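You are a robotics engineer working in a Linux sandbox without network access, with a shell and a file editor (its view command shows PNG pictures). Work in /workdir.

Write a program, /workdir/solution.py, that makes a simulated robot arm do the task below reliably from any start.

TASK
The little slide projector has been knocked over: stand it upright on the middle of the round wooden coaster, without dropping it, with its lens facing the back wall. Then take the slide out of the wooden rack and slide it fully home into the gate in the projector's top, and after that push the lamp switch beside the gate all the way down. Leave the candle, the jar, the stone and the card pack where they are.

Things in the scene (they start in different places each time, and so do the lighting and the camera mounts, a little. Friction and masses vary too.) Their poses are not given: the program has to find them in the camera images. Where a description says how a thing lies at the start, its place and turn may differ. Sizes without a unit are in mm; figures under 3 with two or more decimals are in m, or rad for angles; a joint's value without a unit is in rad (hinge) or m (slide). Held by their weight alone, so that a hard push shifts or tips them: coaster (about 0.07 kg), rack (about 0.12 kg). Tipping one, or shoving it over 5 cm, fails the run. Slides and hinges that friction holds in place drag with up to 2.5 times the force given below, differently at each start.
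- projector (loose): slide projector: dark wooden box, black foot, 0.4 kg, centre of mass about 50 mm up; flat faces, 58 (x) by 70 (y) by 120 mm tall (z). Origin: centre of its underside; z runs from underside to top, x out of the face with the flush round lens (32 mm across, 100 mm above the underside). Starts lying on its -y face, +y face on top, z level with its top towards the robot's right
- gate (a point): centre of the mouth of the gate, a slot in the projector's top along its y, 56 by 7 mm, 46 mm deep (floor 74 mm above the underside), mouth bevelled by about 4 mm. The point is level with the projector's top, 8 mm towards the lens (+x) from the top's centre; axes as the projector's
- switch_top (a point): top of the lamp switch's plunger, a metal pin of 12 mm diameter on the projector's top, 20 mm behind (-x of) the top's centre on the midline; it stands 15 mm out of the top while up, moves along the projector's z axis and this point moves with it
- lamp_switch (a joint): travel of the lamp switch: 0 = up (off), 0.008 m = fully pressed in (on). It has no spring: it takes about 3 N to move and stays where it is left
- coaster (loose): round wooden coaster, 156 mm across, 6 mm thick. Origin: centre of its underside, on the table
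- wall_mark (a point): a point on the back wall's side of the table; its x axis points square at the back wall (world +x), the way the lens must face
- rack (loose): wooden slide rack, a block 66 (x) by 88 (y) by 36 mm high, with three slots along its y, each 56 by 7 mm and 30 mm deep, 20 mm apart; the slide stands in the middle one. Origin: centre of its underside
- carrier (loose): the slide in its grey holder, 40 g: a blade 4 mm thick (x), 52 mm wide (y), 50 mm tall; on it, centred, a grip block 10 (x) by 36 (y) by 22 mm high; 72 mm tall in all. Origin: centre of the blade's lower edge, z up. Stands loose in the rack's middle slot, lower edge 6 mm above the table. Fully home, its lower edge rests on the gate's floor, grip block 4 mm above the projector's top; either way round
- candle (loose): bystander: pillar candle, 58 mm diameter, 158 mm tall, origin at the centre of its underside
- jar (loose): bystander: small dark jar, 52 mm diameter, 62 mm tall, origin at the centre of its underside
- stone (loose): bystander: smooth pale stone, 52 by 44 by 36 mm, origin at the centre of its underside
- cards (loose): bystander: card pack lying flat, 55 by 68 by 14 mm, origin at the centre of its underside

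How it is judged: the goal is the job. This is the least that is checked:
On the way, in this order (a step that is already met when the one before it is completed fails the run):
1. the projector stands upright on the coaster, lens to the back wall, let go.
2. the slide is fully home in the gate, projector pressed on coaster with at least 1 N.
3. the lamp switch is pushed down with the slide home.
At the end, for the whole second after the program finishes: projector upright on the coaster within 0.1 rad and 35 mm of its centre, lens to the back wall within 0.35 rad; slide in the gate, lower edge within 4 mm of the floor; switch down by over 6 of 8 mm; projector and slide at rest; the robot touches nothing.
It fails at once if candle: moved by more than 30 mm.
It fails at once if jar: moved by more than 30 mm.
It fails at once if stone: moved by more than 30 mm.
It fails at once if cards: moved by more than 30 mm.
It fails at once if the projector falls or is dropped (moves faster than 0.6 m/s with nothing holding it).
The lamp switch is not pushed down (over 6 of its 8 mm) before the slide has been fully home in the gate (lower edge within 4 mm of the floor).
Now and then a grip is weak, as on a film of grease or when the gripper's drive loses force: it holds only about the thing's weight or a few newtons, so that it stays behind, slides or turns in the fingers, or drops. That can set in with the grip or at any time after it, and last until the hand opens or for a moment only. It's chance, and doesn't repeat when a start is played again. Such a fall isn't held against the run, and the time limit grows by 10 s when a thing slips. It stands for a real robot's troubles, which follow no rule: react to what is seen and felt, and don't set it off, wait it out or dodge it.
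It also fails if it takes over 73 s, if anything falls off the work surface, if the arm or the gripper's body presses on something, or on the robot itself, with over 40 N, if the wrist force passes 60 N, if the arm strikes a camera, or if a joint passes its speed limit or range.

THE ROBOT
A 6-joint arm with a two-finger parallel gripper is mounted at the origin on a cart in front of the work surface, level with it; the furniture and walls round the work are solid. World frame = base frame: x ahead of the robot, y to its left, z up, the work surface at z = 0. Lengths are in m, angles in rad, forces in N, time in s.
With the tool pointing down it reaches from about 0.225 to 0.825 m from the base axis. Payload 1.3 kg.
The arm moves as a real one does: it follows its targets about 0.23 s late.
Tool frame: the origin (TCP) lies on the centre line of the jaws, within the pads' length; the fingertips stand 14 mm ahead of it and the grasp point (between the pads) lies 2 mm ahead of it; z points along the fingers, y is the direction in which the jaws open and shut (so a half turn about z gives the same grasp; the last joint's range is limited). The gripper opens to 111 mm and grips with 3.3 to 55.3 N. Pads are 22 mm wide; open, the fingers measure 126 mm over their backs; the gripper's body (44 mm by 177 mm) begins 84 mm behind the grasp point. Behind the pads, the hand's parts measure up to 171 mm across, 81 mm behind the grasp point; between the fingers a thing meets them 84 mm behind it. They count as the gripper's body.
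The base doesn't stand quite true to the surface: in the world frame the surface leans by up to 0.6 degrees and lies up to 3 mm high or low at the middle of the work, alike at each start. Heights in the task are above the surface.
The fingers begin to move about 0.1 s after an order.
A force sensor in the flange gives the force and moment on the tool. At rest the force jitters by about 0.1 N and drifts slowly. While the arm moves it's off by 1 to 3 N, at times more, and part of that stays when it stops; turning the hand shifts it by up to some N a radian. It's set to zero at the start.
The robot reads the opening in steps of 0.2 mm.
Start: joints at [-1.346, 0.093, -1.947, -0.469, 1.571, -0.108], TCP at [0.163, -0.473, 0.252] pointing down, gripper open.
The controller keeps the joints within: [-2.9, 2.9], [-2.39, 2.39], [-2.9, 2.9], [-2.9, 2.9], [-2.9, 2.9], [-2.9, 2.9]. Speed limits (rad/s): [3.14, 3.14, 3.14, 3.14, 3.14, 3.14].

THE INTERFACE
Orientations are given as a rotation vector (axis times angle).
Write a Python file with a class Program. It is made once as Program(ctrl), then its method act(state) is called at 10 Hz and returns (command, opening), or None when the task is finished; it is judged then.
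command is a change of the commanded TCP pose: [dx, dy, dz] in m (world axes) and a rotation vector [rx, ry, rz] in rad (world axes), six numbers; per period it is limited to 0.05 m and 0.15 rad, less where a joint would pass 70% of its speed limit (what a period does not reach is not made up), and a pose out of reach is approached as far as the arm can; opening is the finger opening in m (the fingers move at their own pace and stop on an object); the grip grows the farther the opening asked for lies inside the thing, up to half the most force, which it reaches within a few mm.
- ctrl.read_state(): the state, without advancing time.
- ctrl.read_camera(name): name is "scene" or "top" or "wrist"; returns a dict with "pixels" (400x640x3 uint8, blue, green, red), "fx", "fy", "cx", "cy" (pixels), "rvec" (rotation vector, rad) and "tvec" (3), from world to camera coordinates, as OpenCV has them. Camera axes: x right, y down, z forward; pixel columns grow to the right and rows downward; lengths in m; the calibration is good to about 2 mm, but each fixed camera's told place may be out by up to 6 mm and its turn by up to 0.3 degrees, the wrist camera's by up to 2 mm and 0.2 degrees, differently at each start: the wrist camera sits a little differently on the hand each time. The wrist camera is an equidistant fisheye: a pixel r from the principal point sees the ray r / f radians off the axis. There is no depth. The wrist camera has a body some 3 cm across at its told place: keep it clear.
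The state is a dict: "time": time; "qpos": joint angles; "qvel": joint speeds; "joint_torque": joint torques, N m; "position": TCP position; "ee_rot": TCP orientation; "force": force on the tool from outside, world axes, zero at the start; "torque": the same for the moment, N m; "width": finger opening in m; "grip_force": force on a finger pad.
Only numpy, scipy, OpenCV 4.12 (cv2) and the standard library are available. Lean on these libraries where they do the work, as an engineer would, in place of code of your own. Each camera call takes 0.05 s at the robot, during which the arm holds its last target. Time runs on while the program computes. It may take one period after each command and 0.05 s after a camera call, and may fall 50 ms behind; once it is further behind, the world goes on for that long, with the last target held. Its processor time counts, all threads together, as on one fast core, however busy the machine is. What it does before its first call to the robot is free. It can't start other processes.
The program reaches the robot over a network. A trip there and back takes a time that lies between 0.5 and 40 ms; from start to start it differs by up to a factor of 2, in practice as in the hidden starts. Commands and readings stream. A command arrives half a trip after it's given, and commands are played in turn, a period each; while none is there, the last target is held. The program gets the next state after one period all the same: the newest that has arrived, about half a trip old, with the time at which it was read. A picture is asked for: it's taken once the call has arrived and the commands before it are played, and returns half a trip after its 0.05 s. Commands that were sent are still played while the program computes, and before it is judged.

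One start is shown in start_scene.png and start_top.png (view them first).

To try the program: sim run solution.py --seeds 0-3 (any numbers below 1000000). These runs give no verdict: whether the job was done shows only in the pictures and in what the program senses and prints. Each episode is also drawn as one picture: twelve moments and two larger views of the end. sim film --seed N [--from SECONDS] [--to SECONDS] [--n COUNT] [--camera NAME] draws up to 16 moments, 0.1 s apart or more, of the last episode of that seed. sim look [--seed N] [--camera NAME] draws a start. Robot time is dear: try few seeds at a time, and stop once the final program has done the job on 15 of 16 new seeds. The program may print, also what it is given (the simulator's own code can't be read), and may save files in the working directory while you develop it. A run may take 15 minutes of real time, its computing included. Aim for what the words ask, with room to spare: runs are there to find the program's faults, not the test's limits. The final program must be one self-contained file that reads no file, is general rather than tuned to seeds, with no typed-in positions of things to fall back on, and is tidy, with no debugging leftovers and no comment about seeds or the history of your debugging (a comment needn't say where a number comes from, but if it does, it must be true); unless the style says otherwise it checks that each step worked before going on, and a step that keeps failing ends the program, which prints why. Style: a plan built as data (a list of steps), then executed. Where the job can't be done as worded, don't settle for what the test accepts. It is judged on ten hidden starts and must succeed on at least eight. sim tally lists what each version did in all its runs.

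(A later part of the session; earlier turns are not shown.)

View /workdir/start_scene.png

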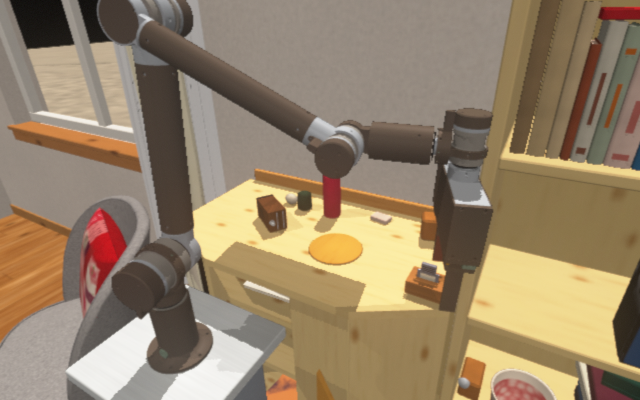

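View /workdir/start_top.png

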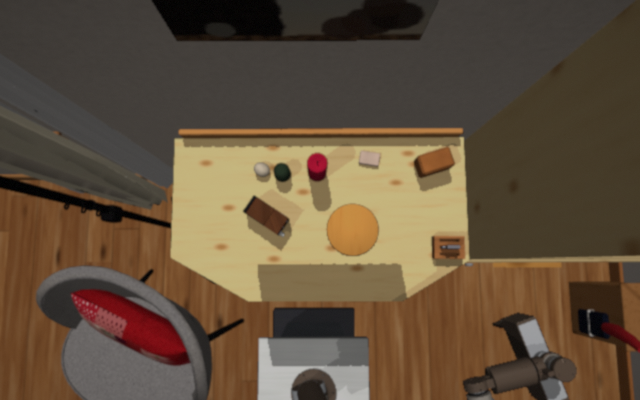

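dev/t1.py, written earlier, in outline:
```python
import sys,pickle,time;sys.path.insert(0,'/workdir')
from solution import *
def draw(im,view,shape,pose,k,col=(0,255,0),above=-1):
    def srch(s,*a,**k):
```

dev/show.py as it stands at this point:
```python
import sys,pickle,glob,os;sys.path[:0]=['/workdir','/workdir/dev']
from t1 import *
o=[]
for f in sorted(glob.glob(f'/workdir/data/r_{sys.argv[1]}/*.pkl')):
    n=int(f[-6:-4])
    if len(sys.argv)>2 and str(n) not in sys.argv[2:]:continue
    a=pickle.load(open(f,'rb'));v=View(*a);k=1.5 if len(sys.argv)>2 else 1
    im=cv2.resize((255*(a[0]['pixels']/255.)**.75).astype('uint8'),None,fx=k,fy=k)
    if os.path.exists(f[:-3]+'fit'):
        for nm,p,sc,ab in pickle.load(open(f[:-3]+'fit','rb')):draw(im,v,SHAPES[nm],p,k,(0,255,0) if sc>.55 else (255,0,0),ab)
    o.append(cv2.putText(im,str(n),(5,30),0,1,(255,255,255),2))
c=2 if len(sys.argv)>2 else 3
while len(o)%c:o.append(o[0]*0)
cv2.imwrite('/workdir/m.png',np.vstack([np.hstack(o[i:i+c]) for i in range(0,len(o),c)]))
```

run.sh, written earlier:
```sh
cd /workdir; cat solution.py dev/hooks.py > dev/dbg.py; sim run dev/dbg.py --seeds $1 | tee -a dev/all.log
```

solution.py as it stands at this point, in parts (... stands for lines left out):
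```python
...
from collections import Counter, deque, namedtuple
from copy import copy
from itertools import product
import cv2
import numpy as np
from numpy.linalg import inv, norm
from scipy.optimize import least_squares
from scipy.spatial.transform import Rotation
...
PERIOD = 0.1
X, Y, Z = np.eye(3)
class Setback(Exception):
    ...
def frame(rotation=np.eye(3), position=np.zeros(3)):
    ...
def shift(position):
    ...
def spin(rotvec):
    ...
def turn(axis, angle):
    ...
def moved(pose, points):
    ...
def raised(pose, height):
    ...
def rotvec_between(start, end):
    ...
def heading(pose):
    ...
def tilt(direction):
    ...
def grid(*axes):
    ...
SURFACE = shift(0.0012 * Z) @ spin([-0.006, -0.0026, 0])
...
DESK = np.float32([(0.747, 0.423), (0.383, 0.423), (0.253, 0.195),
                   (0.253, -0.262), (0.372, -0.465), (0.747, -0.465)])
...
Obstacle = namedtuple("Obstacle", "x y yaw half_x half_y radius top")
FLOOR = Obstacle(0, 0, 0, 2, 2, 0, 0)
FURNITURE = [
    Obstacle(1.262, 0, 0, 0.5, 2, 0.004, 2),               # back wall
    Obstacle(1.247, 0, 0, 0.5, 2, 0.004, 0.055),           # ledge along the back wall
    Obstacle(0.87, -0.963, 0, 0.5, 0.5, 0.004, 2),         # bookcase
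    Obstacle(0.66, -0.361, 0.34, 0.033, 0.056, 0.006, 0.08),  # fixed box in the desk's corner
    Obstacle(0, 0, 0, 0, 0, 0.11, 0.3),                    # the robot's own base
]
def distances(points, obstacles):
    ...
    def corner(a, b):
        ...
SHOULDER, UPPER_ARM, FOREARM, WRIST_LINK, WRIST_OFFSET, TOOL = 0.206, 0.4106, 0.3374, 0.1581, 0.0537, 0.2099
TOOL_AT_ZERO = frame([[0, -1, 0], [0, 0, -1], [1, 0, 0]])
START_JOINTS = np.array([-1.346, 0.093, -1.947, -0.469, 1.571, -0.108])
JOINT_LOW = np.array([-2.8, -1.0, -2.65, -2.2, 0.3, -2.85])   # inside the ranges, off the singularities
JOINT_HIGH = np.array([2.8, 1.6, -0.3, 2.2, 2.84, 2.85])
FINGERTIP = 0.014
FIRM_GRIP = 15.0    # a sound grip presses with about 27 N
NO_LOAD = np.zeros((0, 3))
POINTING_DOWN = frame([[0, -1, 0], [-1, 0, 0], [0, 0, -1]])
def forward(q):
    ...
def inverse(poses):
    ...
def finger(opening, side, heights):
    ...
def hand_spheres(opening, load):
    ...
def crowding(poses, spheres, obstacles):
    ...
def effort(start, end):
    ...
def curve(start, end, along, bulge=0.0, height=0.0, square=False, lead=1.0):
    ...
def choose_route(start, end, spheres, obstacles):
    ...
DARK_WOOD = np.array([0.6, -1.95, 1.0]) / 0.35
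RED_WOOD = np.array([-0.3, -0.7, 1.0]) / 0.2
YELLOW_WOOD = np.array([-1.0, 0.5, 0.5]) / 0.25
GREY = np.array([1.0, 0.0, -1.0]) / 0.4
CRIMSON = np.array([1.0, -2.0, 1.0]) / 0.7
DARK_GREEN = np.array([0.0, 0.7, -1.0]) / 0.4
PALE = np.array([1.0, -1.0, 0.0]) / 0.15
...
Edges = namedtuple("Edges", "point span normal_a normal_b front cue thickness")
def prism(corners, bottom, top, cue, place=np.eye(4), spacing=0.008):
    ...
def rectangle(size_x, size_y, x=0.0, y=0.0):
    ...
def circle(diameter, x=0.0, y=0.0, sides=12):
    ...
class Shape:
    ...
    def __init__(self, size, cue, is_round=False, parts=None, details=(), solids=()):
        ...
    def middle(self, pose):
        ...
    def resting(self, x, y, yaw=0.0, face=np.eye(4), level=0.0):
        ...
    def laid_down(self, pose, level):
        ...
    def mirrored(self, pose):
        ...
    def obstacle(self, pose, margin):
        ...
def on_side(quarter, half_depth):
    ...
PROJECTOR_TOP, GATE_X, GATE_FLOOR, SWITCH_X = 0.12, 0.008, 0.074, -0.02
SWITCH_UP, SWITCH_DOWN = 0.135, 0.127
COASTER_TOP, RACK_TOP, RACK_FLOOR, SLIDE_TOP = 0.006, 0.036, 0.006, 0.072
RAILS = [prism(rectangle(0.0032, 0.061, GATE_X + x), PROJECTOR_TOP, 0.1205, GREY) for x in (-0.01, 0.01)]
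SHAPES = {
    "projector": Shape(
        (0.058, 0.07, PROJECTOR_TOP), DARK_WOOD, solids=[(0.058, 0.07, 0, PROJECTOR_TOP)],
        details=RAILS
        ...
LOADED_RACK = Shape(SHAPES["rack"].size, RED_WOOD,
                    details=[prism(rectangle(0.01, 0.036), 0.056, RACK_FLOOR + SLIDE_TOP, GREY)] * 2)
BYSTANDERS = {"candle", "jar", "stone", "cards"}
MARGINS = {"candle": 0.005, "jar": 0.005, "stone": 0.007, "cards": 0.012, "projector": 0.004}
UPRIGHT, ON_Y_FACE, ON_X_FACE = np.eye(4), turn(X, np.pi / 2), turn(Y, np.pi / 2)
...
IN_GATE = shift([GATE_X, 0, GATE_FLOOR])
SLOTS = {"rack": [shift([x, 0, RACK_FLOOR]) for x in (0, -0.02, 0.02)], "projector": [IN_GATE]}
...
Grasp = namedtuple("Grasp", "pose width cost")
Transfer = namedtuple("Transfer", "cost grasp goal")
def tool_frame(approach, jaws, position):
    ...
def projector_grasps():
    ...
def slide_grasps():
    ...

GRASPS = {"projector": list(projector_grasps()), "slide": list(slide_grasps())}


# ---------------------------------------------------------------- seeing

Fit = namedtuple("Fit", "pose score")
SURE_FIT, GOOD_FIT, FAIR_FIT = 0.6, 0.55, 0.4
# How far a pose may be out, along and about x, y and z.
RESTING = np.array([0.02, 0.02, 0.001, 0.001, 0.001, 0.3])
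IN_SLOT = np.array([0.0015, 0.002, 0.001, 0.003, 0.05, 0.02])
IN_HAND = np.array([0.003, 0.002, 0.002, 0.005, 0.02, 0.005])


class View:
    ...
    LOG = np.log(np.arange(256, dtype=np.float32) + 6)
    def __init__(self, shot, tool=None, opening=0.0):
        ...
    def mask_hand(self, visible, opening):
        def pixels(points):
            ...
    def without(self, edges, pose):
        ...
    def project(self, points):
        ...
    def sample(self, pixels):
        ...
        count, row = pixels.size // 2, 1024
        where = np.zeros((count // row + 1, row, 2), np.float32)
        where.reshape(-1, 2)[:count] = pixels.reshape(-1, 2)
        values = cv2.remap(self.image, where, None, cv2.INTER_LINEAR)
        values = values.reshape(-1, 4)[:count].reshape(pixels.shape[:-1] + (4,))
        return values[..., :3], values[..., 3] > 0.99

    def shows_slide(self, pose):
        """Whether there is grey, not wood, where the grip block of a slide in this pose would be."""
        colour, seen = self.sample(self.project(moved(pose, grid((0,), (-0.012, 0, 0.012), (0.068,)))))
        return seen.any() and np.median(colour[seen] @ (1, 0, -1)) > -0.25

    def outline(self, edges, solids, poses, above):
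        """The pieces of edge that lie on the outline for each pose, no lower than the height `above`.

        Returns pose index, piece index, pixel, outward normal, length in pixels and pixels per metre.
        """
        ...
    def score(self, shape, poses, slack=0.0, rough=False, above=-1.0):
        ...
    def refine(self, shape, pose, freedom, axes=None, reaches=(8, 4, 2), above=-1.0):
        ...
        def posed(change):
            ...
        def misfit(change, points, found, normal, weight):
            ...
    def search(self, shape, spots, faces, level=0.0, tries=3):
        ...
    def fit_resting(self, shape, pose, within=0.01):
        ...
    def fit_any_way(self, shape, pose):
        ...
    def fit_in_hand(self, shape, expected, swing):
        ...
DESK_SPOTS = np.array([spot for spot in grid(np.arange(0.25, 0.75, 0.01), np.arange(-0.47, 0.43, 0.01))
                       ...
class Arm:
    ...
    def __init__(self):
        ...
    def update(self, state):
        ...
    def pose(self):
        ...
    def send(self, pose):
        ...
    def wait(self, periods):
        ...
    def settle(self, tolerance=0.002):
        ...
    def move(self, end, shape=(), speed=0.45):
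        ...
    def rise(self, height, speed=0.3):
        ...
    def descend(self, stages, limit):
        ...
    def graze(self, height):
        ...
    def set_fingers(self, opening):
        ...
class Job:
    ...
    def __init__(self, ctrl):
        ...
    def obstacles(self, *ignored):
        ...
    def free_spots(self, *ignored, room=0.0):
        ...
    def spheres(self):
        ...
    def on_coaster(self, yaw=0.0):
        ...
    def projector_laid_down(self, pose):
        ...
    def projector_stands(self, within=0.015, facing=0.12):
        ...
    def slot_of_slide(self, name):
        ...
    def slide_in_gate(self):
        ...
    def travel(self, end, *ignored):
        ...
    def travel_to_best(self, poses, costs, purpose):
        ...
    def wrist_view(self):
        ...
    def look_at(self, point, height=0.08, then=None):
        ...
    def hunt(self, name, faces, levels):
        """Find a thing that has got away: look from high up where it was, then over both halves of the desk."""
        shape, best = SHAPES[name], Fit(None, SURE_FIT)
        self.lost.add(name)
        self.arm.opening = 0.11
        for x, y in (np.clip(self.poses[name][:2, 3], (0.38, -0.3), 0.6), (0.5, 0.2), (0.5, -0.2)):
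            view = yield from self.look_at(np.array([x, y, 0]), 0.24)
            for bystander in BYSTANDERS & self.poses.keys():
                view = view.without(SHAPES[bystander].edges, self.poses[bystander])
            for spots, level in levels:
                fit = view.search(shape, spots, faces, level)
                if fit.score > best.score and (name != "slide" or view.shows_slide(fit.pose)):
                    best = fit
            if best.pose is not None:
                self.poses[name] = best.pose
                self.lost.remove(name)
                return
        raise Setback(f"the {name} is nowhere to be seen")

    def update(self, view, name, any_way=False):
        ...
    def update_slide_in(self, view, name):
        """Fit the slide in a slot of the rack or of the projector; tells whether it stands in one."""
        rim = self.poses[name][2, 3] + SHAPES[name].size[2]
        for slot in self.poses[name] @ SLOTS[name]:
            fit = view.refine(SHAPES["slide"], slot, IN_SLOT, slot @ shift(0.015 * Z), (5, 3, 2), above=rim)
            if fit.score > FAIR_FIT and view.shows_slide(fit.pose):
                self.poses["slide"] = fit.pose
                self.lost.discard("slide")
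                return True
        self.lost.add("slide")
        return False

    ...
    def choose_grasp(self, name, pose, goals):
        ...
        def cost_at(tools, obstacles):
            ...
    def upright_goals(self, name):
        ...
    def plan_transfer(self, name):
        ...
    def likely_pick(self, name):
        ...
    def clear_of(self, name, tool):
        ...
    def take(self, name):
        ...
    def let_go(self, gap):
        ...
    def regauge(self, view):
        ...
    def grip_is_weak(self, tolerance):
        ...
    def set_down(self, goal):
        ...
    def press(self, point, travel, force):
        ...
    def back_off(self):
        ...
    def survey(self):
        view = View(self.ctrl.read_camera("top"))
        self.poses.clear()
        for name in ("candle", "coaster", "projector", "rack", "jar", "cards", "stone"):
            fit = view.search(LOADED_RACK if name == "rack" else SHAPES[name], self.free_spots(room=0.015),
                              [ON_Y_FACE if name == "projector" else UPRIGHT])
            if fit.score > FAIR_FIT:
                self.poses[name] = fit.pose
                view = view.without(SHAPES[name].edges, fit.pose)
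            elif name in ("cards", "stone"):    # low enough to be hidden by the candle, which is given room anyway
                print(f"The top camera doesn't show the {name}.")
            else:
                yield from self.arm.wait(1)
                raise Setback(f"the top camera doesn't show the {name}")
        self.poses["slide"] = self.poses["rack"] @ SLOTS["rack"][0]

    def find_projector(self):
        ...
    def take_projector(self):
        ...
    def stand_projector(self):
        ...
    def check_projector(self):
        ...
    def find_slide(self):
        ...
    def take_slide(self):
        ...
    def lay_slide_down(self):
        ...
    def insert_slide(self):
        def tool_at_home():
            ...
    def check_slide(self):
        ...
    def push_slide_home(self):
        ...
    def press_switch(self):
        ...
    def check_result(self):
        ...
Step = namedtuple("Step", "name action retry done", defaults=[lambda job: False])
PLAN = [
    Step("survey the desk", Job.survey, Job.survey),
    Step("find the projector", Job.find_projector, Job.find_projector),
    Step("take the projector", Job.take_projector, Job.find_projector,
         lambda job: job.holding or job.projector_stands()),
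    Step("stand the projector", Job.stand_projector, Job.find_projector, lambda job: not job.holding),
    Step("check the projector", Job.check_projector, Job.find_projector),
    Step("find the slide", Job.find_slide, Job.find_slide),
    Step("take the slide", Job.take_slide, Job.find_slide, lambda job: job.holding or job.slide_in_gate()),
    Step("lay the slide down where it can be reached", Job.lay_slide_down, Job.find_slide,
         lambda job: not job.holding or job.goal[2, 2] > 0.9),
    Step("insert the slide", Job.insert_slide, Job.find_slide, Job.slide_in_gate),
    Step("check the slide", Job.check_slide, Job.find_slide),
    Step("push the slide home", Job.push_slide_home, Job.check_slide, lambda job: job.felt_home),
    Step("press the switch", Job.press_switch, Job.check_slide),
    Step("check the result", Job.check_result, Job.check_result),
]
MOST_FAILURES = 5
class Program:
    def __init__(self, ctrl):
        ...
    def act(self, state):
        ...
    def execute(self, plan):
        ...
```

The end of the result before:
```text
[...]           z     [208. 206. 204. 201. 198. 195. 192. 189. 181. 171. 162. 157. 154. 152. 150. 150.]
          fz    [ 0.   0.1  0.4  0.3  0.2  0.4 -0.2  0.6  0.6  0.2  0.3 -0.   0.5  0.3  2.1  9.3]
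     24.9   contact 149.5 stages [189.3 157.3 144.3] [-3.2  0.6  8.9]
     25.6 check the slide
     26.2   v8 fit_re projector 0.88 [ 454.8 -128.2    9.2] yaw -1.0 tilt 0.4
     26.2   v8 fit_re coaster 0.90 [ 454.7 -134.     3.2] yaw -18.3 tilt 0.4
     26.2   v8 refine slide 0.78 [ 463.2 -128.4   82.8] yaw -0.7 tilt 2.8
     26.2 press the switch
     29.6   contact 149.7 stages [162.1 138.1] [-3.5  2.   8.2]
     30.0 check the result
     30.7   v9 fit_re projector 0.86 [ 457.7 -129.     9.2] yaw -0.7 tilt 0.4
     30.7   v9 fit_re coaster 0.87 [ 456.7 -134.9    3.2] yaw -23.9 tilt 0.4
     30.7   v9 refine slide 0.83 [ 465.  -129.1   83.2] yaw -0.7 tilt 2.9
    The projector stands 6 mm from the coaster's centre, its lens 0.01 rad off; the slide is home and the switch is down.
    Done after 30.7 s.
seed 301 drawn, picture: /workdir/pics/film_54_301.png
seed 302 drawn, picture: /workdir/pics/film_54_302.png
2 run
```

```bash
cd /workdir && export OMP_NUM_THREADS=1 && cat > dev/t8.py <<'E'
import sys,pickle,glob;sys.path[:0]=['/workdir','/workdir/dev']
from t1 import *
np.set_printoptions(precision=2,suppress=True,linewidth=200)
SL=SHAPES['slide'];R=[]
for f in sorted(glob.glob('data/r_*/*.fit')):
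    a=pickle.load(open(f[:-3]+'pkl','rb'))
    if a[1] is None or ('d2310' in f and int(f[-6:-4])>16): continue
    v=View(*a)
    for nm,p,sc,ab in pickle.load(open(f,'rb')):
        if nm!='slide' or norm(SL.middle(p)-v.tool[:3,3])<.045:continue
        s=v.score(SL,p[None],above=ab)[0]
        if s<.4:continue
        c,seen=v.sample(v.project(moved(p,grid((0,),(-.012,0,.012),(.068,)))))
        im=v.image[v.image[...,3]>.99][::7,:3]
        br=im[im[:,1]>np.percentile(im[:,1],60)]
        g=np.median(c[seen]@(1,0,-1)) if seen.any() else np.nan
        d=np.median(br@(1,0,-1))
        R.append((g,f[7:-4],'slot%.2f'%ab if ab>0 else 'flat','s %.2f desk %.2f rel %.2f'%(s,d,g-d),np.median(c,0), (p[:3,3]*1000).round()))
for r in sorted(R,key=lambda r:r[0]):print('%.2f'%r[0],*r[1:])
E
python3 dev/t8.py; python3 dev/show.py d2310 9 13 14 10
```

View /workdir/m.png

```text
-1.00 465ef/16 slot0.13 s 0.48 desk -0.43 rel -0.57 [3.39 3.82 4.39] [454.  20.  82.]
-0.99 465ef/14 slot0.13 s 0.64 desk -0.44 rel -0.56 [3.33 3.78 4.33] [454.  19.  82.]
-0.98 465ef/20 slot0.13 s 0.43 desk -0.43 rel -0.55 [3.4  3.82 4.38] [454.  19.  82.]
-0.97 465ef/18 slot0.13 s 0.47 desk -0.43 rel -0.54 [3.43 3.84 4.4 ] [454.  20.  82.]
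-0.96 465ef/13 slot0.13 s 0.53 desk -0.44 rel -0.52 [3.38 3.8  4.33] [454.  20.  82.]
-0.85 1eef3/13 flat s 0.48 desk -0.43 rel -0.42 [2.9 3.2 3.7] [450. -10.  13.]
-0.64 465ef/08 flat s 0.55 desk -0.42 rel -0.22 [4.52 4.69 4.87] [ 497. -347.   45.]
-0.57 465ef/08 flat s 0.42 desk -0.42 rel -0.16 [4.78 5.19 5.36] [ 454. -348.   10.]
-0.44 465ef/10 flat s 0.56 desk -0.43 rel -0.01 [4.98 5.39 5.42] [423.  12. 133.]
-0.42 465ef/10 flat s 0.49 desk -0.43 rel 0.01 [3.48 3.58 4.05] [716. -63.   8.]
-0.42 465ef/07 flat s 0.49 desk -0.43 rel 0.01 [5.   5.4  5.42] [715. -79.   9.]
-0.41 465ef/07 flat s 0.46 desk -0.43 rel 0.02 [4.34 4.49 4.75] [452. -13.  13.]
-0.13 221d1/05 slot0.04 s 1.00 desk -0.37 rel 0.24 [4.77 4.86 4.9 ] [ 512. -340.   10.]
-0.12 221d1/09 slot0.13 s 0.83 desk -0.37 rel 0.25 [4.8  4.88 4.92] [ 465. -129.   83.]
-0.12 221d1/08 slot0.13 s 0.78 desk -0.37 rel 0.26 [4.84 4.93 4.96] [ 463. -128.   83.]
-0.11 465ef/11 flat s 0.52 desk -0.42 rel 0.31 [3.32 3.62 3.42] [742. 101.   8.]
-0.08 1a709/09 slot0.13 s 0.98 desk -0.45 rel 0.37 [4.53 4.57 4.61] [551. -84.  83.]
-0.07 1a709/08 slot0.13 s 0.91 desk -0.45 rel 0.38 [4.51 4.55 4.58] [551. -84.  83.]
-0.06 1eef3/14 flat s 0.98 desk -0.45 rel 0.39 [5.05 5.09 5.11] [ 563. -192.    9.]
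-0.06 1eef3/11 flat s 0.98 desk -0.43 rel 0.37 [5.15 5.19 5.22] [ 563. -192.    9.]
-0.06 1eef3/08 flat s 0.98 desk -0.45 rel 0.39 [5.05 5.09 5.11] [ 563. -192.    9.]
-0.06 1eef3/12 flat s 0.98 desk -0.45 rel 0.39 [5.05 5.09 5.11] [ 563. -192.    9.]
-0.06 1eef3/10 flat s 0.98 desk -0.45 rel 0.39 [5.06 5.1  5.11] [ 562. -192.    9.]
-0.06 1eef3/09 flat s 0.98 desk -0.43 rel 0.38 [5.17 5.21 5.23] [ 562. -192.    9.]
-0.06 1eef3/13 flat s 0.98 desk -0.43 rel 0.38 [5.16 5.19 5.21] [ 563. -192.    9.]
-0.06 1eef3/05 slot0.04 s 1.00 desk -0.44 rel 0.38 [4.5  4.54 4.56] [ 475. -265.   10.]
-0.06 1a709/05 slot0.04 s 1.00 desk -0.45 rel 0.39 [5.05 5.09 5.11] [ 529. -374.   11.]
-0.05 1eef3/07 flat s 0.97 desk -0.43 rel 0.38 [4.9  4.93 4.95] [ 561. -193.    9.]
-0.05 465ef/05 slot0.04 s 1.00 desk -0.44 rel 0.39 [4.5  4.54 4.55] [ 475. -265.   10.]
-0.04 0f68d/06 slot0.04 s 1.00 desk -0.35 rel 0.31 [5.04 5.08 5.08] [ 398. -257.   10.]
-0.04 0f68d/05 slot0.04 s 1.00 desk -0.37 rel 0.33 [5.01 5.05 5.05] [ 401. -257.   10.]
-0.04 0f68d/08 slot0.13 s 0.94 desk -0.38 rel 0.34 [4.97 5.   5.  ] [ 588. -186.   84.]
-0.04 0f68d/09 slot0.13 s 0.89 desk -0.38 rel 0.34 [4.93 4.96 4.97] [ 588. -187.   84.]
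0.00 3d4d3/08 slot0.13 s 0.99 desk -0.49 rel 0.49 [5.13 5.11 5.13] [ 485. -173.   84.]
0.01 3d4d3/05 slot0.04 s 1.00 desk -0.45 rel 0.45 [5.23 5.22 5.22] [ 507. -362.   11.]
0.01 3d4d3/07 slot0.13 s 0.85 desk -0.49 rel 0.49 [5.13 5.11 5.12] [ 483. -173.   84.]
0.04 03688/09 slot0.13 s 0.92 desk -0.37 rel 0.42 [4.99 4.97 4.94] [ 553. -156.   83.]
0.04 03688/08 slot0.13 s 0.97 desk -0.37 rel 0.42 [5.06 5.04 5.02] [ 556. -159.   83.]
0.05 03688/05 slot0.04 s 1.00 desk -0.37 rel 0.42 [5.12 5.1  5.08] [ 545. -315.   10.]
0.06 23915/07 slot0.04 s 1.00 desk -0.46 rel 0.52 [4.78 4.77 4.72] [ 520. -347.   10.]
0.06 23915/10 slot0.13 s 0.99 desk -0.46 rel 0.52 [4.76 4.75 4.71] [522. -77.  82.]
0.06 23915/09 slot0.13 s 0.65 desk -0.46 rel 0.53 [4.77 4.74 4.7 ] [519. -77.  82.]
0.07 145d6/05 slot0.04 s 1.00 desk -0.39 rel 0.46 [4.97 4.94 4.9 ] [ 388. -376.   10.]
0.08 145d6/09 slot0.13 s 0.76 desk -0.37 rel 0.45 [4.5  4.47 4.42] [625.  34.  83.]
0.08 145d6/08 slot0.13 s 0.92 desk -0.37 rel 0.45 [4.55 4.53 4.47] [623.  33.  83.]
nan 1eef3/09 flat s 0.51 desk -0.43 rel nan [3.07 3.2  3.92] [477.  14.  13.]
nan 1eef3/11 flat s 0.68 desk -0.43 rel nan [3.22 3.36 4.01] [477.  15.  13.]
nan 465ef/07 flat s 0.40 desk -0.43 rel nan [0. 0. 0.] [ 494. -234.   45.]
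nan 465ef/09 flat s 0.58 desk -0.43 rel nan [3.07 3.16 3.93] [477.  14.  13.]
nan 465ef/10 flat s 0.62 desk -0.43 rel nan [4.94 5.35 5.37] [419. 114.  13.]
nan 465ef/11 flat s 0.79 desk -0.42 rel nan [0. 0. 0.] [446.  57.  13.]
nan 465ef/11 flat s 0.58 desk -0.42 rel nan [0. 0. 0.] [449.  94. 133.]
-0.81 5ff35/13 slot0.13 s 0.63 desk -0.37 rel -0.43 [3.7  4.15 4.51] [ 461. -129.   83.]
-0.81 d2310/15 flat s 0.46 desk -0.52 rel -0.28 [3.47 3.92 4.3 ] [ 619. -135.   15.]
-0.80 5ff35/12 slot0.13 s 0.62 desk -0.37 rel -0.43 [3.72 4.18 4.53] [ 461. -130.   83.]
-0.80 aa8f8/07 flat s 0.54 desk -0.37 rel -0.43 [2.84 3.25 3.64] [617.  86.  14.]
-0.79 d2310/10 flat s 0.41 desk -0.50 rel -0.28 [3.47 3.3  4.41] [ 596. -178.  135.]
-0.78 5ff35/15 flat s 0.40 desk -0.37 rel -0.41 [2.39 2.75 3.26] [449. -97.  14.]
-0.74 d2310/11 flat s 0.43 desk -0.52 rel -0.22 [3.42 3.86 4.15] [ 665. -164.   15.]
-0.74 d2310/14 flat s 0.46 desk -0.50 rel -0.24 [3.28 3.67 4.03] [ 600. -180.   15.]
-0.74 d2310/10 flat s 0.46 desk -0.50 rel -0.23 [3.27 3.65 4.03] [ 599. -180.   15.]
-0.50 d2310/14 flat s 0.54 desk -0.50 rel -0.00 [4.52 4.87 5.02] [ 713. -262.   10.]
-0.44 d2310/09 slot0.04 s 0.92 desk -0.50 rel 0.06 [4.44 4.7  4.89] [ 408. -259.   10.]
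-0.44 d2310/13 slot0.04 s 0.93 desk -0.50 rel 0.07 [4.45 4.72 4.9 ] [ 408. -259.   10.]
-0.21 5ff35/14 flat s 0.68 desk -0.37 rel 0.16 [4.22 4.42 4.44] [368. 106.   7.]
-0.14 d2310/15 flat s 0.41 desk -0.52 rel 0.38 [4.58 4.66 4.72] [ 319. -376.    9.]
-0.13 5ff35/05 slot0.04 s 1.00 desk -0.37 rel 0.24 [4.77 4.86 4.9 ] [ 512. -340.   10.]
-0.11 5ff35/11 slot0.13 s 0.56 desk -0.37 rel 0.26 [4.83 4.91 4.94] [ 462. -129.   83.]
-0.11 5ff35/16 flat s 0.81 desk -0.37 rel 0.26 [4.91 5.01 5.03] [366. 106.   7.]
-0.10 5ff35/15 flat s 0.93 desk -0.37 rel 0.27 [4.39 4.47 4.49] [364. 107.   7.]
-0.08 c74d2/05 slot0.04 s 1.00 desk -0.51 rel 0.43 [4.91 4.95 4.99] [ 369. -295.   10.]
-0.07 c74d2/08 slot0.13 s 0.89 desk -0.55 rel 0.47 [4.82 4.86 4.9 ] [ 534. -143.   83.]
-0.07 c74d2/07 slot0.13 s 0.89 desk -0.55 rel 0.47 [4.83 4.86 4.9 ] [ 531. -143.   83.]
-0.06 a0c68/12 slot0.04 s 1.00 desk -0.44 rel 0.38 [4.49 4.53 4.55] [ 475. -265.   10.]
-0.05 503ce/05 slot0.04 s 1.00 desk -0.44 rel 0.39 [4.52 4.56 4.57] [ 475. -265.   10.]
-0.05 503ce/09 slot0.13 s 0.89 desk -0.42 rel 0.37 [4.55 4.58 4.59] [457.  21.  82.]
-0.04 a0c68/15 slot0.13 s 0.97 desk -0.42 rel 0.38 [4.55 4.58 4.59] [453.  15.  82.]
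-0.04 a0c68/16 slot0.13 s 0.89 desk -0.42 rel 0.38 [4.55 4.58 4.59] [455.  15.  82.]
-0.04 503ce/08 slot0.13 s 0.97 desk -0.42 rel 0.39 [4.57 4.59 4.6 ] [456.  22.  82.]
-0.01 d6b21/12 slot0.13 s 0.82 desk -0.48 rel 0.47 [4.9  4.91 4.9 ] [631. -44.  83.]
-0.01 d6b21/11 slot0.13 s 0.99 desk -0.48 rel 0.47 [4.92 4.93 4.93] [632. -45.  83.]
-0.01 d6b21/08 slot0.04 s 1.00 desk -0.50 rel 0.50 [4.88 4.89 4.89] [ 467. -228.   10.]
0.01 71721/08 slot0.04 s 0.97 desk -0.36 rel 0.37 [4.92 4.89 4.9 ] [ 449. -355.   10.]
0.01 71721/10 slot0.13 s 0.68 desk -0.36 rel 0.37 [5.   4.97 4.98] [ 608. -169.   84.]
0.01 71721/11 slot0.13 s 0.97 desk -0.36 rel 0.37 [5.03 5.   5.01] [ 608. -170.   84.]
0.03 b6eec/11 flat s 0.77 desk -0.46 rel 0.50 [4.91 4.92 4.88] [ 499. -251.    9.]
0.03 aa628/10 slot0.13 s 0.89 desk -0.47 rel 0.50 [4.75 4.76 4.72] [585. -98.  83.]
0.03 d8afa/09 slot0.13 s 0.92 desk -0.47 rel 0.50 [4.77 4.77 4.74] [583. -97.  83.]
0.03 d8afa/08 slot0.13 s 0.94 desk -0.47 rel 0.50 [4.77 4.78 4.74] [584. -97.  83.]
0.03 d8afa/05 slot0.04 s 1.00 desk -0.47 rel 0.50 [4.75 4.76 4.72] [ 548. -263.   10.]
0.03 b6eec/18 slot0.13 s 0.99 desk -0.47 rel 0.50 [4.78 4.79 4.75] [583. -96.  83.]
0.03 b6eec/09 slot0.04 s 1.00 desk -0.47 rel 0.50 [4.77 4.78 4.74] [ 547. -264.   10.]
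0.04 b6eec/14 flat s 0.99 desk -0.47 rel 0.50 [4.76 4.77 4.73] [ 430. -326.    6.]
0.04 b6eec/12 flat s 0.76 desk -0.47 rel 0.50 [4.83 4.84 4.79] [ 500. -253.    9.]
0.04 aa628/06 slot0.04 s 1.00 desk -0.47 rel 0.50 [4.76 4.77 4.72] [ 548. -263.   10.]
0.04 aa628/09 slot0.13 s 0.99 desk -0.47 rel 0.51 [4.78 4.78 4.74] [585. -98.  83.]
0.04 b6eec/17 slot0.13 s 0.72 desk -0.47 rel 0.51 [4.65 4.66 4.61] [581. -97.  83.]
0.07 aa8f8/08 flat s 1.00 desk -0.37 rel 0.44 [4.65 4.62 4.57] [557. -91.   8.]
0.07 aa8f8/05 slot0.04 s 1.00 desk -0.39 rel 0.46 [4.97 4.94 4.9 ] [ 388. -376.   10.]
0.07 aa8f8/10 flat s 1.00 desk -0.37 rel 0.44 [4.59 4.56 4.52] [557. -91.   8.]
0.07 aa8f8/09 flat s 1.00 desk -0.37 rel 0.44 [4.6  4.57 4.52] [557. -91.   8.]
0.07 aa8f8/11 flat s 1.00 desk -0.37 rel 0.44 [4.6  4.57 4.53] [557. -91.   8.]
0.08 aa8f8/07 flat s 0.99 desk -0.37 rel 0.44 [4.58 4.56 4.51] [556. -91.   8.]
```

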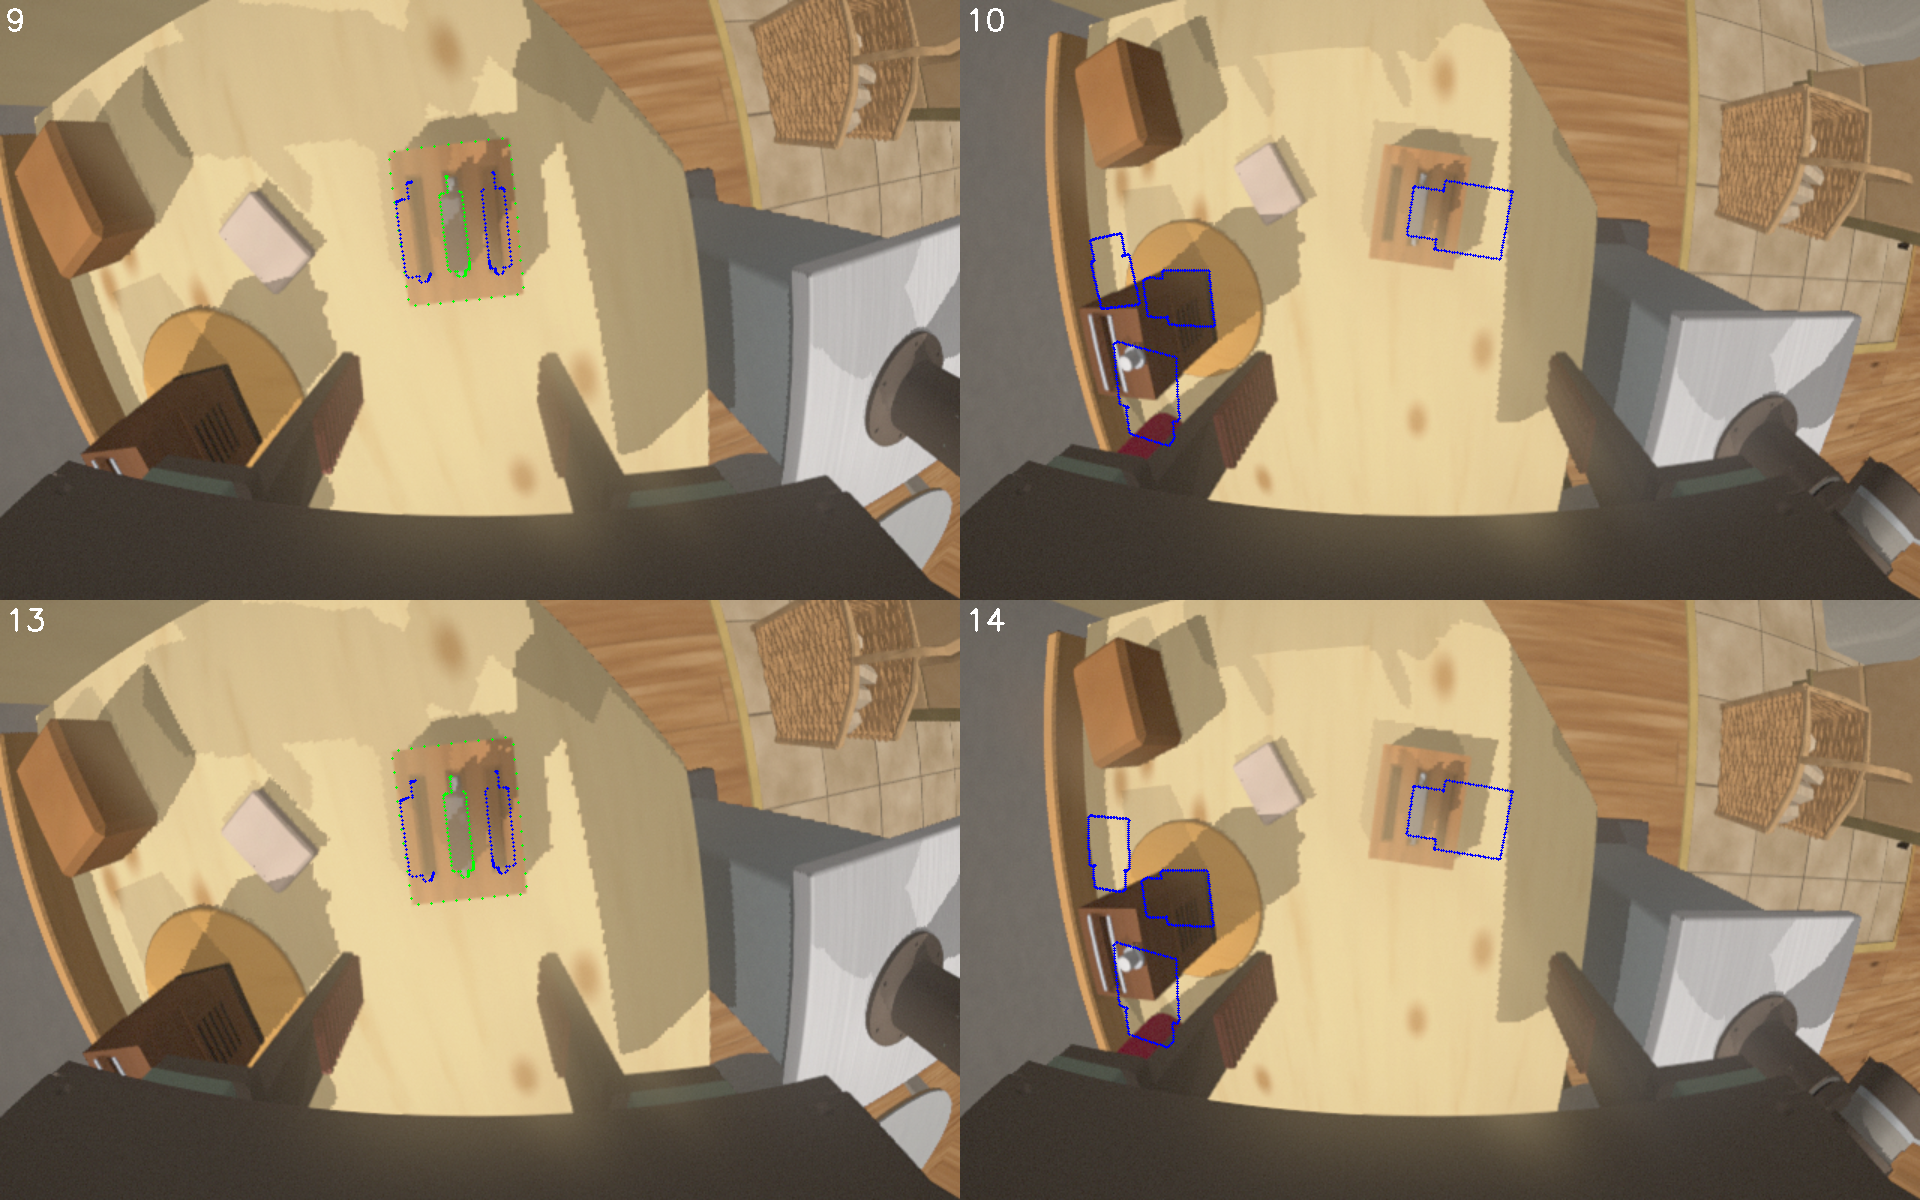

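```bash
cd /workdir && export OMP_NUM_THREADS=1 && python3 - <<'E'
s=open('solution.py').read()
def rep(a,b):
    global s
    assert s.count(a)==1,a
    s=s.replace(a,b)
rep('''    def shows_slide(self, pose):
        """Whether there is grey, not wood, where the grip block of a slide in this pose would be."""
        colour, seen = self.sample(self.project(moved(pose, grid((0,), (-0.012, 0, 0.012), (0.068,)))))
        return seen.any() and np.median(colour[seen] @ (1, 0, -1)) > -0.25
''','''    def shows_slide(self, fit):
        """Whether a fit of the slide has grey, not wood, at its grip block. A clear outline makes up for haze."""
        colour, seen = self.sample(self.project(moved(fit.pose, grid((0,), (-0.012, 0, 0.012), (0.068,)))))
        return seen.any() and np.median(colour[seen] @ (-1, 0, 1)) < fit.score - 0.15
''')
s=s.replace("view.shows_slide(fit.pose)","view.shows_slide(fit)")
rep("SURE_FIT, GOOD_FIT, FAIR_FIT = 0.6, 0.55, 0.4","SURE_FIT, GOOD_FIT, FAIR_FIT = 0.63, 0.55, 0.4")
open('solution.py','w').write(s)
E
bash dev/run.sh 301
```

```text
seed 301: ran (41.1 s, 0.58 s of it while the program computed)
  peaks (forces smoothed over 0.04 s; joint_speed as a share of its limit): {'wrist_N': 15.91, 'joint_speed': 0.42}
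  printed:
      0.0 survey the desk
    ID 1a16a
      0.0 find the projector
      2.5   v1 fit_an projector 0.77 [564.6 124.1  37. ] yaw 11.2 tilt 89.6
      2.5 take the projector
      6.8   v2 hand projector 0.83 [ 0.6 -1.7 -0. ] [ 0.1 -0.   0.1]
      6.8 stand the projector
      8.1   v3 hand projector 0.83 [0.4 0.4 0.3] [-0.1  0.   0. ]
      9.5   contact 37.6 stages [43.7 26.7] [-2.8  0.6  9.5]
     10.6 check the projector
     11.4   v4 fit_an projector 0.74 [461.6  70.5  37. ] yaw 0.3 tilt 89.7
    11.4 s, check the projector: the projector does not yet stand on the coaster's middle, facing the wall
     11.4 find the projector
     11.8   v5 fit_an projector 0.75 [461.3  70.5  37. ] yaw 0.4 tilt 89.7
     11.8 take the projector
     16.2   v6 hand projector 0.84 [0.5 0.7 0.7] [ 0.4  0.  -0.1]
     16.2 stand the projector
     18.3   v7 hand projector 0.83 [ 0.2  1.6 -0.3] [-0.  0. -0.]
     20.1   contact 72.6 stages [79.1 62.1] [-1.6  1.   7. ]
     21.4 check the projector
     22.5   v8 fit_an projector 0.86 [ 626.6 -169.9    9.8] yaw -0.3 tilt 0.4
     22.5   v8 fit_re coaster 0.90 [ 626.7 -172.9    4.1] yaw 1.4 tilt 0.4
     22.5 find the slide
     23.8   v9 fit_re rack 0.98 [ 407.6 -258.8    3.9] yaw 171.4 tilt 0.4
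     23.8   v9 refine slide 0.92 [ 408.4 -259.4    9.7] yaw 171.3 tilt 1.3
     23.8 take the slide
     27.0   v10 hand slide 0.81 [-0.3  0.5 -1.3] [-0.2  0.1 -0. ]
     27.4 insert the slide
     29.6   v11 fit_re projector 0.73 [ 627.5 -169.8    9.8] yaw -0.2 tilt 0.4
     29.6   v11 hand slide 0.77 [-0.  -0.4 -0.6] [-0.2  0.1 -0. ]
          err x [ 1.3  0.7  0.5  0.1 -0.1 -0.1 -0.  -0.   0.1  0.  -0.1 -0.4 -0.2 -0.2 -0.3  0.6  1.5]
          err y [-0.   0.1  0.1  0.3  0.3  0.3  0.3  0.3  0.2  0.3 -0.5 -1.  -1.  -1.  -1.  -1.2 -1.5]
          z     [211. 207. 206. 204. 201. 198. 195. 192. 186. 177. 167. 160. 157. 154. 151. 150. 150.]
          fz    [ 0.  -0.3 -0.2  0.3 -0.1  0.1  0.3 -0.2  0.1  0.2  0.2  0.2  0.3  0.2  0.3  1.5  7.9]
     33.6   contact 150.2 stages [190.1 158.1 145.1] [-3.3  0.9  7.1]
     34.3 check the slide
     35.0   v12 fit_re projector 0.82 [ 627.2 -169.8    9.8] yaw -0.1 tilt 0.4
     35.0   v12 fit_re coaster 0.93 [ 627.2 -172.8    4.1] yaw -9.0 tilt 0.4
     35.0   v12 refine slide 0.87 [ 634.  -170.6   83.8] yaw -0.4 tilt 3.6
     35.0 press the switch
     38.6   contact 150.4 stages [162.8 138.8] [-3.6  1.2  6.4]
     39.0 check the result
     39.7   v13 fit_re projector 0.82 [ 628.8 -170.6    9.8] yaw -0.3 tilt 0.4
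     39.7   v13 fit_re coaster 0.92 [ 628.5 -173.5    4.1] yaw -6.1 tilt 0.4
     39.7   v13 refine slide 0.89 [ 635.9 -170.5   83.8] yaw -0.1 tilt 3.1
    The projector stands 3 mm from the coaster's centre, its lens 0.00 rad off; the slide is home and the switch is down.
    Done after 39.7 s.
seed 301 drawn, picture: /workdir/pics/film_55_301.png
1 run
```

```bash
cd /workdir && export OMP_NUM_THREADS=1 && cat > dev/t9.py <<'E'
import sys,pickle,io,contextlib;sys.path[:0]=['/workdir','/workdir/dev']
from t1 import *
L=pickle.load(open('data/layouts.pkl','rb'))
def run(a):
    i,al=a
    c,st=pickle.load(open(f'data/s{i}.pkl','rb'));sh=dict(c['top']);p=(sh['pixels']/255.)**2.2
    sh['pixels']=np.uint8(255*((1-al)*p+al*cv2.GaussianBlur(p,(0,0),30))**(1/2.2))
    class C: read_camera=staticmethod(lambda n:sh)
    j=Job(C);j.arm.update(st);o=io.StringIO()
    with contextlib.redirect_stdout(o):
        try:list(j.survey())
        except Setback as e:print(e)
    return i,al,{n:round(norm((j.poses[n]-L[i][n])[:3,3])*1000) for n in j.poses if norm((j.poses[n]-L[i][n])[:3,3])>.005},o.getvalue()
from multiprocessing import Pool
for r in Pool(4).map(run,[(i,al) for al in(.15,.3,.5) for i in range(16)]):
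    if r[2] or r[3]:print(r)
E
python3 dev/t9.py
```

```text
(1, 0.15, {'projector': 5}, '')
(14, 0.15, {'stone': 6}, '')
(1, 0.3, {'projector': 5}, '')
(8, 0.3, {'projector': 5, 'stone': 5}, '')
(12, 0.3, {'candle': 5}, '')
(14, 0.3, {'stone': 5}, '')
(1, 0.5, {}, "the top camera doesn't show the candle\n")
(6, 0.5, {}, "the top camera doesn't show the candle\n")
(8, 0.5, {'projector': 6}, '')
(11, 0.5, {'stone': 6}, '')
(12, 0.5, {'candle': 5}, '')
(13, 0.5, {'jar': 6, 'stone': 6}, '')
(15, 0.5, {}, "the top camera doesn't show the projector\n")
```

```bash
cd /workdir && export OMP_NUM_THREADS=1 && bash dev/run.sh 11 | cut -c1-150
```

```text
seed 11: ran (32.42 s, 0.44 s of it while the program computed)
  peaks (forces smoothed over 0.04 s; joint_speed as a share of its limit): {'wrist_N': 15.41, 'joint_speed': 0.42}
  printed:
      0.0 survey the desk
    ID 06112
      0.0 find the projector
      2.9   v1 fit_an projector 0.67 [428.1 334.2  35.3] yaw -13.1 tilt 89.7
      2.9 take the projector
      7.9   v2 hand projector 0.85 [-0.7 -0.  -1.3] [ 0.1 -0.1 -0.3]
      7.9 stand the projector
     10.0   v3 hand projector 0.86 [-0.3  1.1 -0.7] [ 0.3 -0.1 -0.3]
     11.8   contact 72.3 stages [80.6 63.6] [-1.1  1.   5.7]
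     13.0 check the projector
     14.5   v4 fit_an projector 0.90 [505.6 -95.8   9.1] yaw -0.7 tilt 0.4
     14.5   v4 fit_re coaster 0.96 [504.1 -99.7   3.2] yaw -1.1 tilt 0.4
     14.5 find the slide
     16.1   v5 fit_re rack 0.64 [ 344.  -392.8    4.5] yaw 163.3 tilt 0.4
     16.1   v5 refine slide 1.00 [ 344.6 -393.4   10.3] yaw 163.4 tilt 0.9
     16.1 take the slide
     19.0   v6 hand slide 0.90 [ 0.5 -1.9 -0.3] [0.1 0.2 0. ]
     19.4 insert the slide
     21.6   v7 fit_re projector 0.77 [507.2 -94.2   9.1] yaw -0.2 tilt 0.4
     21.6   v7 hand slide 0.89 [-0.3  0.2 -1.4] [-0.4  0.2  0. ]
          err x [-0.4  0.1  0.2  0.1  0.  -0.  -0.   0.3  0.  -0.  -0.2  0.   0.1  0.   0.   1.8]
          err y [-0.3  0.   0.1  0.1  0.1  0.1  0.1  0.   0.1  0.1  0.2  0.1  0.1  0.1  0.1 -0.3]
          z     [209. 206. 204. 201. 198. 195. 193. 189. 181. 171. 162. 157. 154. 152. 150. 149.]
          fz    [ 0.   0.1  0.2  0.1  0.   0.1  0.1  0.5  0.6 -0.1 -0.4  0.2  0.5 -0.3  0.5  6.7]
     25.4   contact 149.4 stages [189.4 157.4 144.4] [-3.4  0.3  8. ]
     26.1 check the slide
     26.8   v8 fit_re projector 0.90 [507.2 -94.7   9.1] yaw -0.8 tilt 0.4
     26.8   v8 fit_re coaster 0.94 [505.8 -98.7   3.2] yaw -10.9 tilt 0.4
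     26.8   v8 refine slide 0.99 [516.1 -94.5  83. ] yaw -0.8 tilt 3.0
     26.8 press the switch
     29.9   contact 149.7 stages [162. 138.] [-3.7  0.3  7.7]
     30.3 check the result
     31.0   v9 fit_re projector 0.89 [509.1 -95.7   9.1] yaw -0.8 tilt 0.4
     31.0   v9 fit_re coaster 0.94 [ 505.7 -100.     3.2] yaw -2.1 tilt 0.4
     31.0   v9 refine slide 1.00 [516.7 -95.2  83. ] yaw -0.7 tilt 1.4
    The projector stands 5 mm from the coaster's centre, its lens 0.01 rad off; the slide is home and the switch is down.
    Done after 31.0 s.
seed 11 drawn, picture: /workdir/pics/film_56_11.png
1 run
```

```bash
cd /workdir && export OMP_NUM_THREADS=1 && python3 dev/show.py 06112 1 5
```

View /workdir/m.png

View /workdir/pics/film_56_11.png

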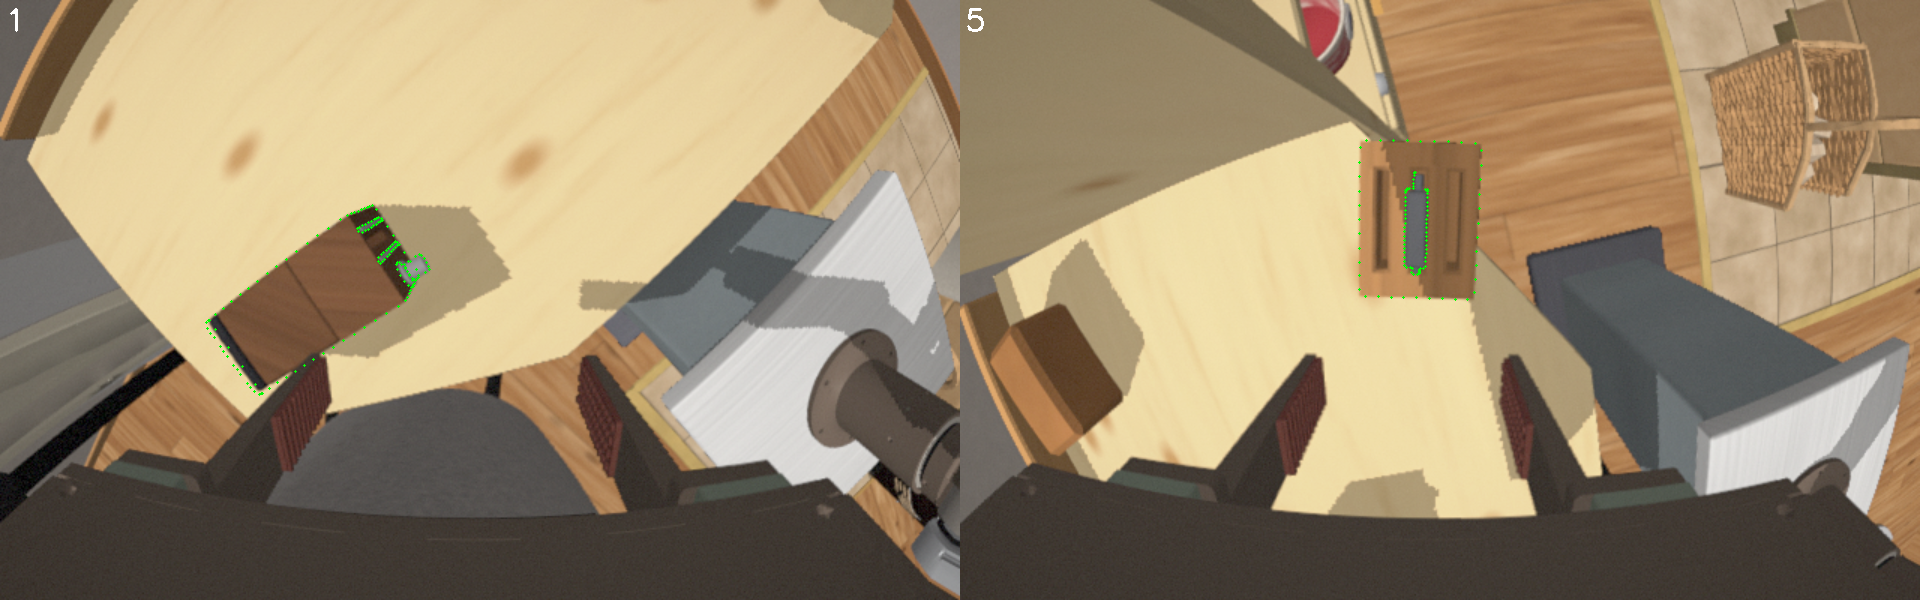

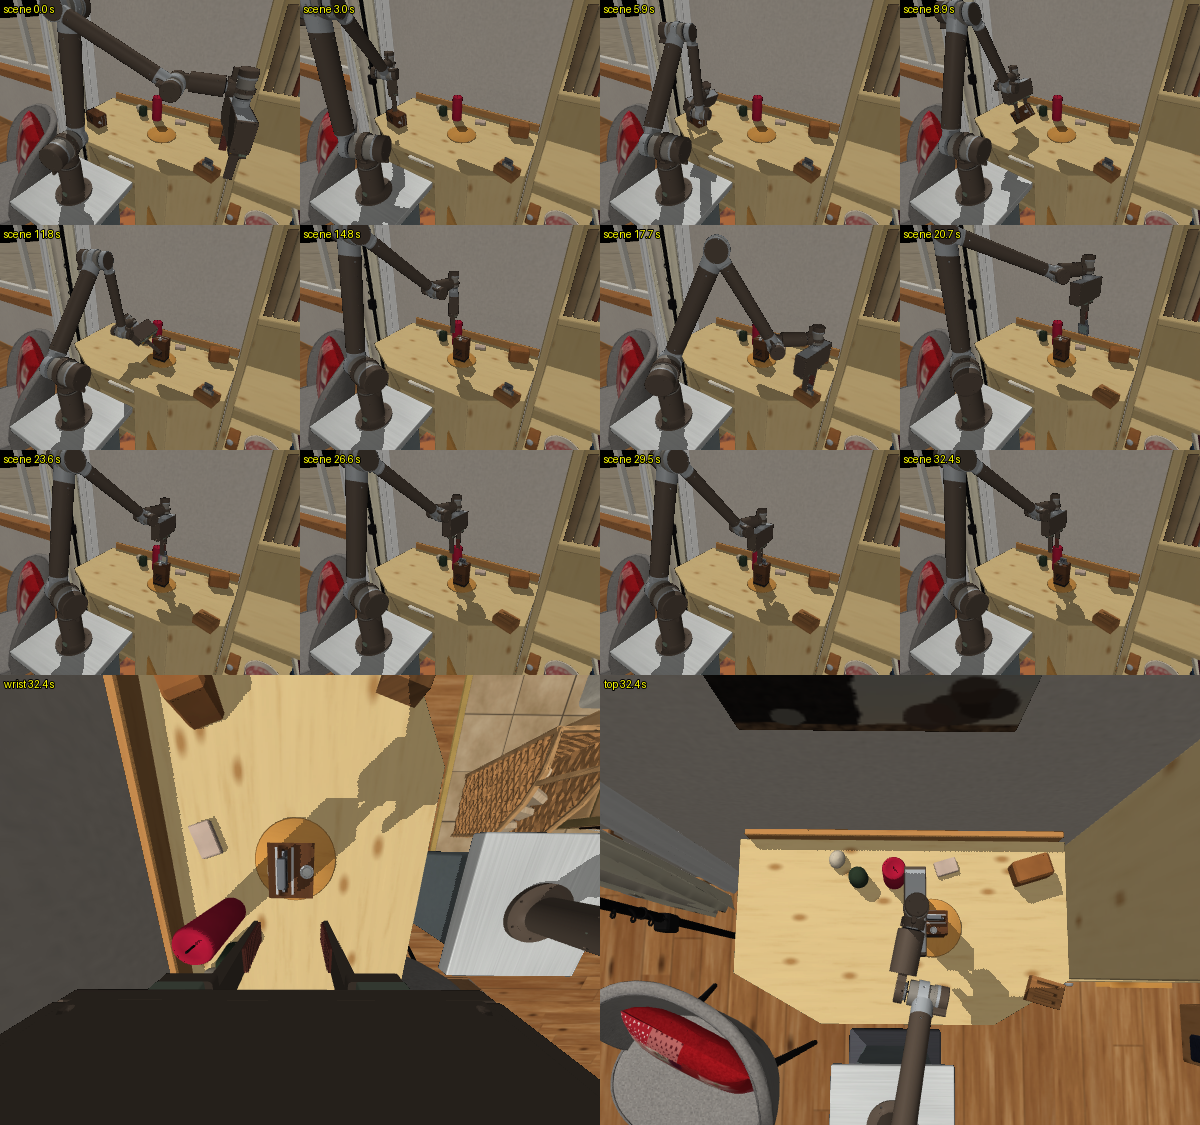

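```bash
cd /workdir && awk 'length>120{print FILENAME": "FNR}' solution.py; python3 -m pyflakes solution.py 2>&1 | head; grep -n -i "seed\|debug\|open(" solution.py; sed -i 's/elif name in ("cards", "stone"):    # low/elif name in ("cards", "stone"):    # low/' solution.py; sim run solution.py --seeds 400-403
```

```text
seed 400: ran (47.85 s, 0.94 s of it while the program computed)
  peaks (forces smoothed over 0.04 s; joint_speed as a share of its limit): {'wrist_N': 16.11, 'joint_speed': 0.45}
  printed:
    14.3 s, check the projector: the projector does not yet stand on the coaster's middle, facing the wall
    The projector stands 4 mm from the coaster's centre, its lens 0.01 rad off; the slide is home and the switch is down.
    Done after 46.5 s.
seed 401: ran (32.22 s, 0.54 s of it while the program computed)
  peaks (forces smoothed over 0.04 s; joint_speed as a share of its limit): {'wrist_N': 15.19, 'joint_speed': 0.38}
  printed:
    The projector stands 4 mm from the coaster's centre, its lens 0.01 rad off; the slide is home and the switch is down.
    Done after 30.8 s.
seed 402: ran (31.87 s, 0.49 s of it while the program computed)
  peaks (forces smoothed over 0.04 s; joint_speed as a share of its limit): {'wrist_N': 16.91, 'joint_speed': 0.45}
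  printed:
    The projector stands 5 mm from the coaster's centre, its lens 0.01 rad off; the slide is home and the switch is down.
    Done after 30.5 s.
seed 403: ran (31.72 s, 0.57 s of it while the program computed)
  peaks (forces smoothed over 0.04 s; joint_speed as a share of its limit): {'wrist_N': 15.8, 'joint_speed': 0.42}
  printed:
    The projector stands 2 mm from the coaster's centre, its lens 0.01 rad off; the slide is home and the switch is down.
    Done after 30.4 s.
seed 400 drawn, picture: /workdir/pics/film_60_400.png
seed 401 drawn, picture: /workdir/pics/film_60_401.png
seed 402 drawn, picture: /workdir/pics/film_60_402.png
seed 403 drawn, picture: /workdir/pics/film_60_403.png
4 run
```

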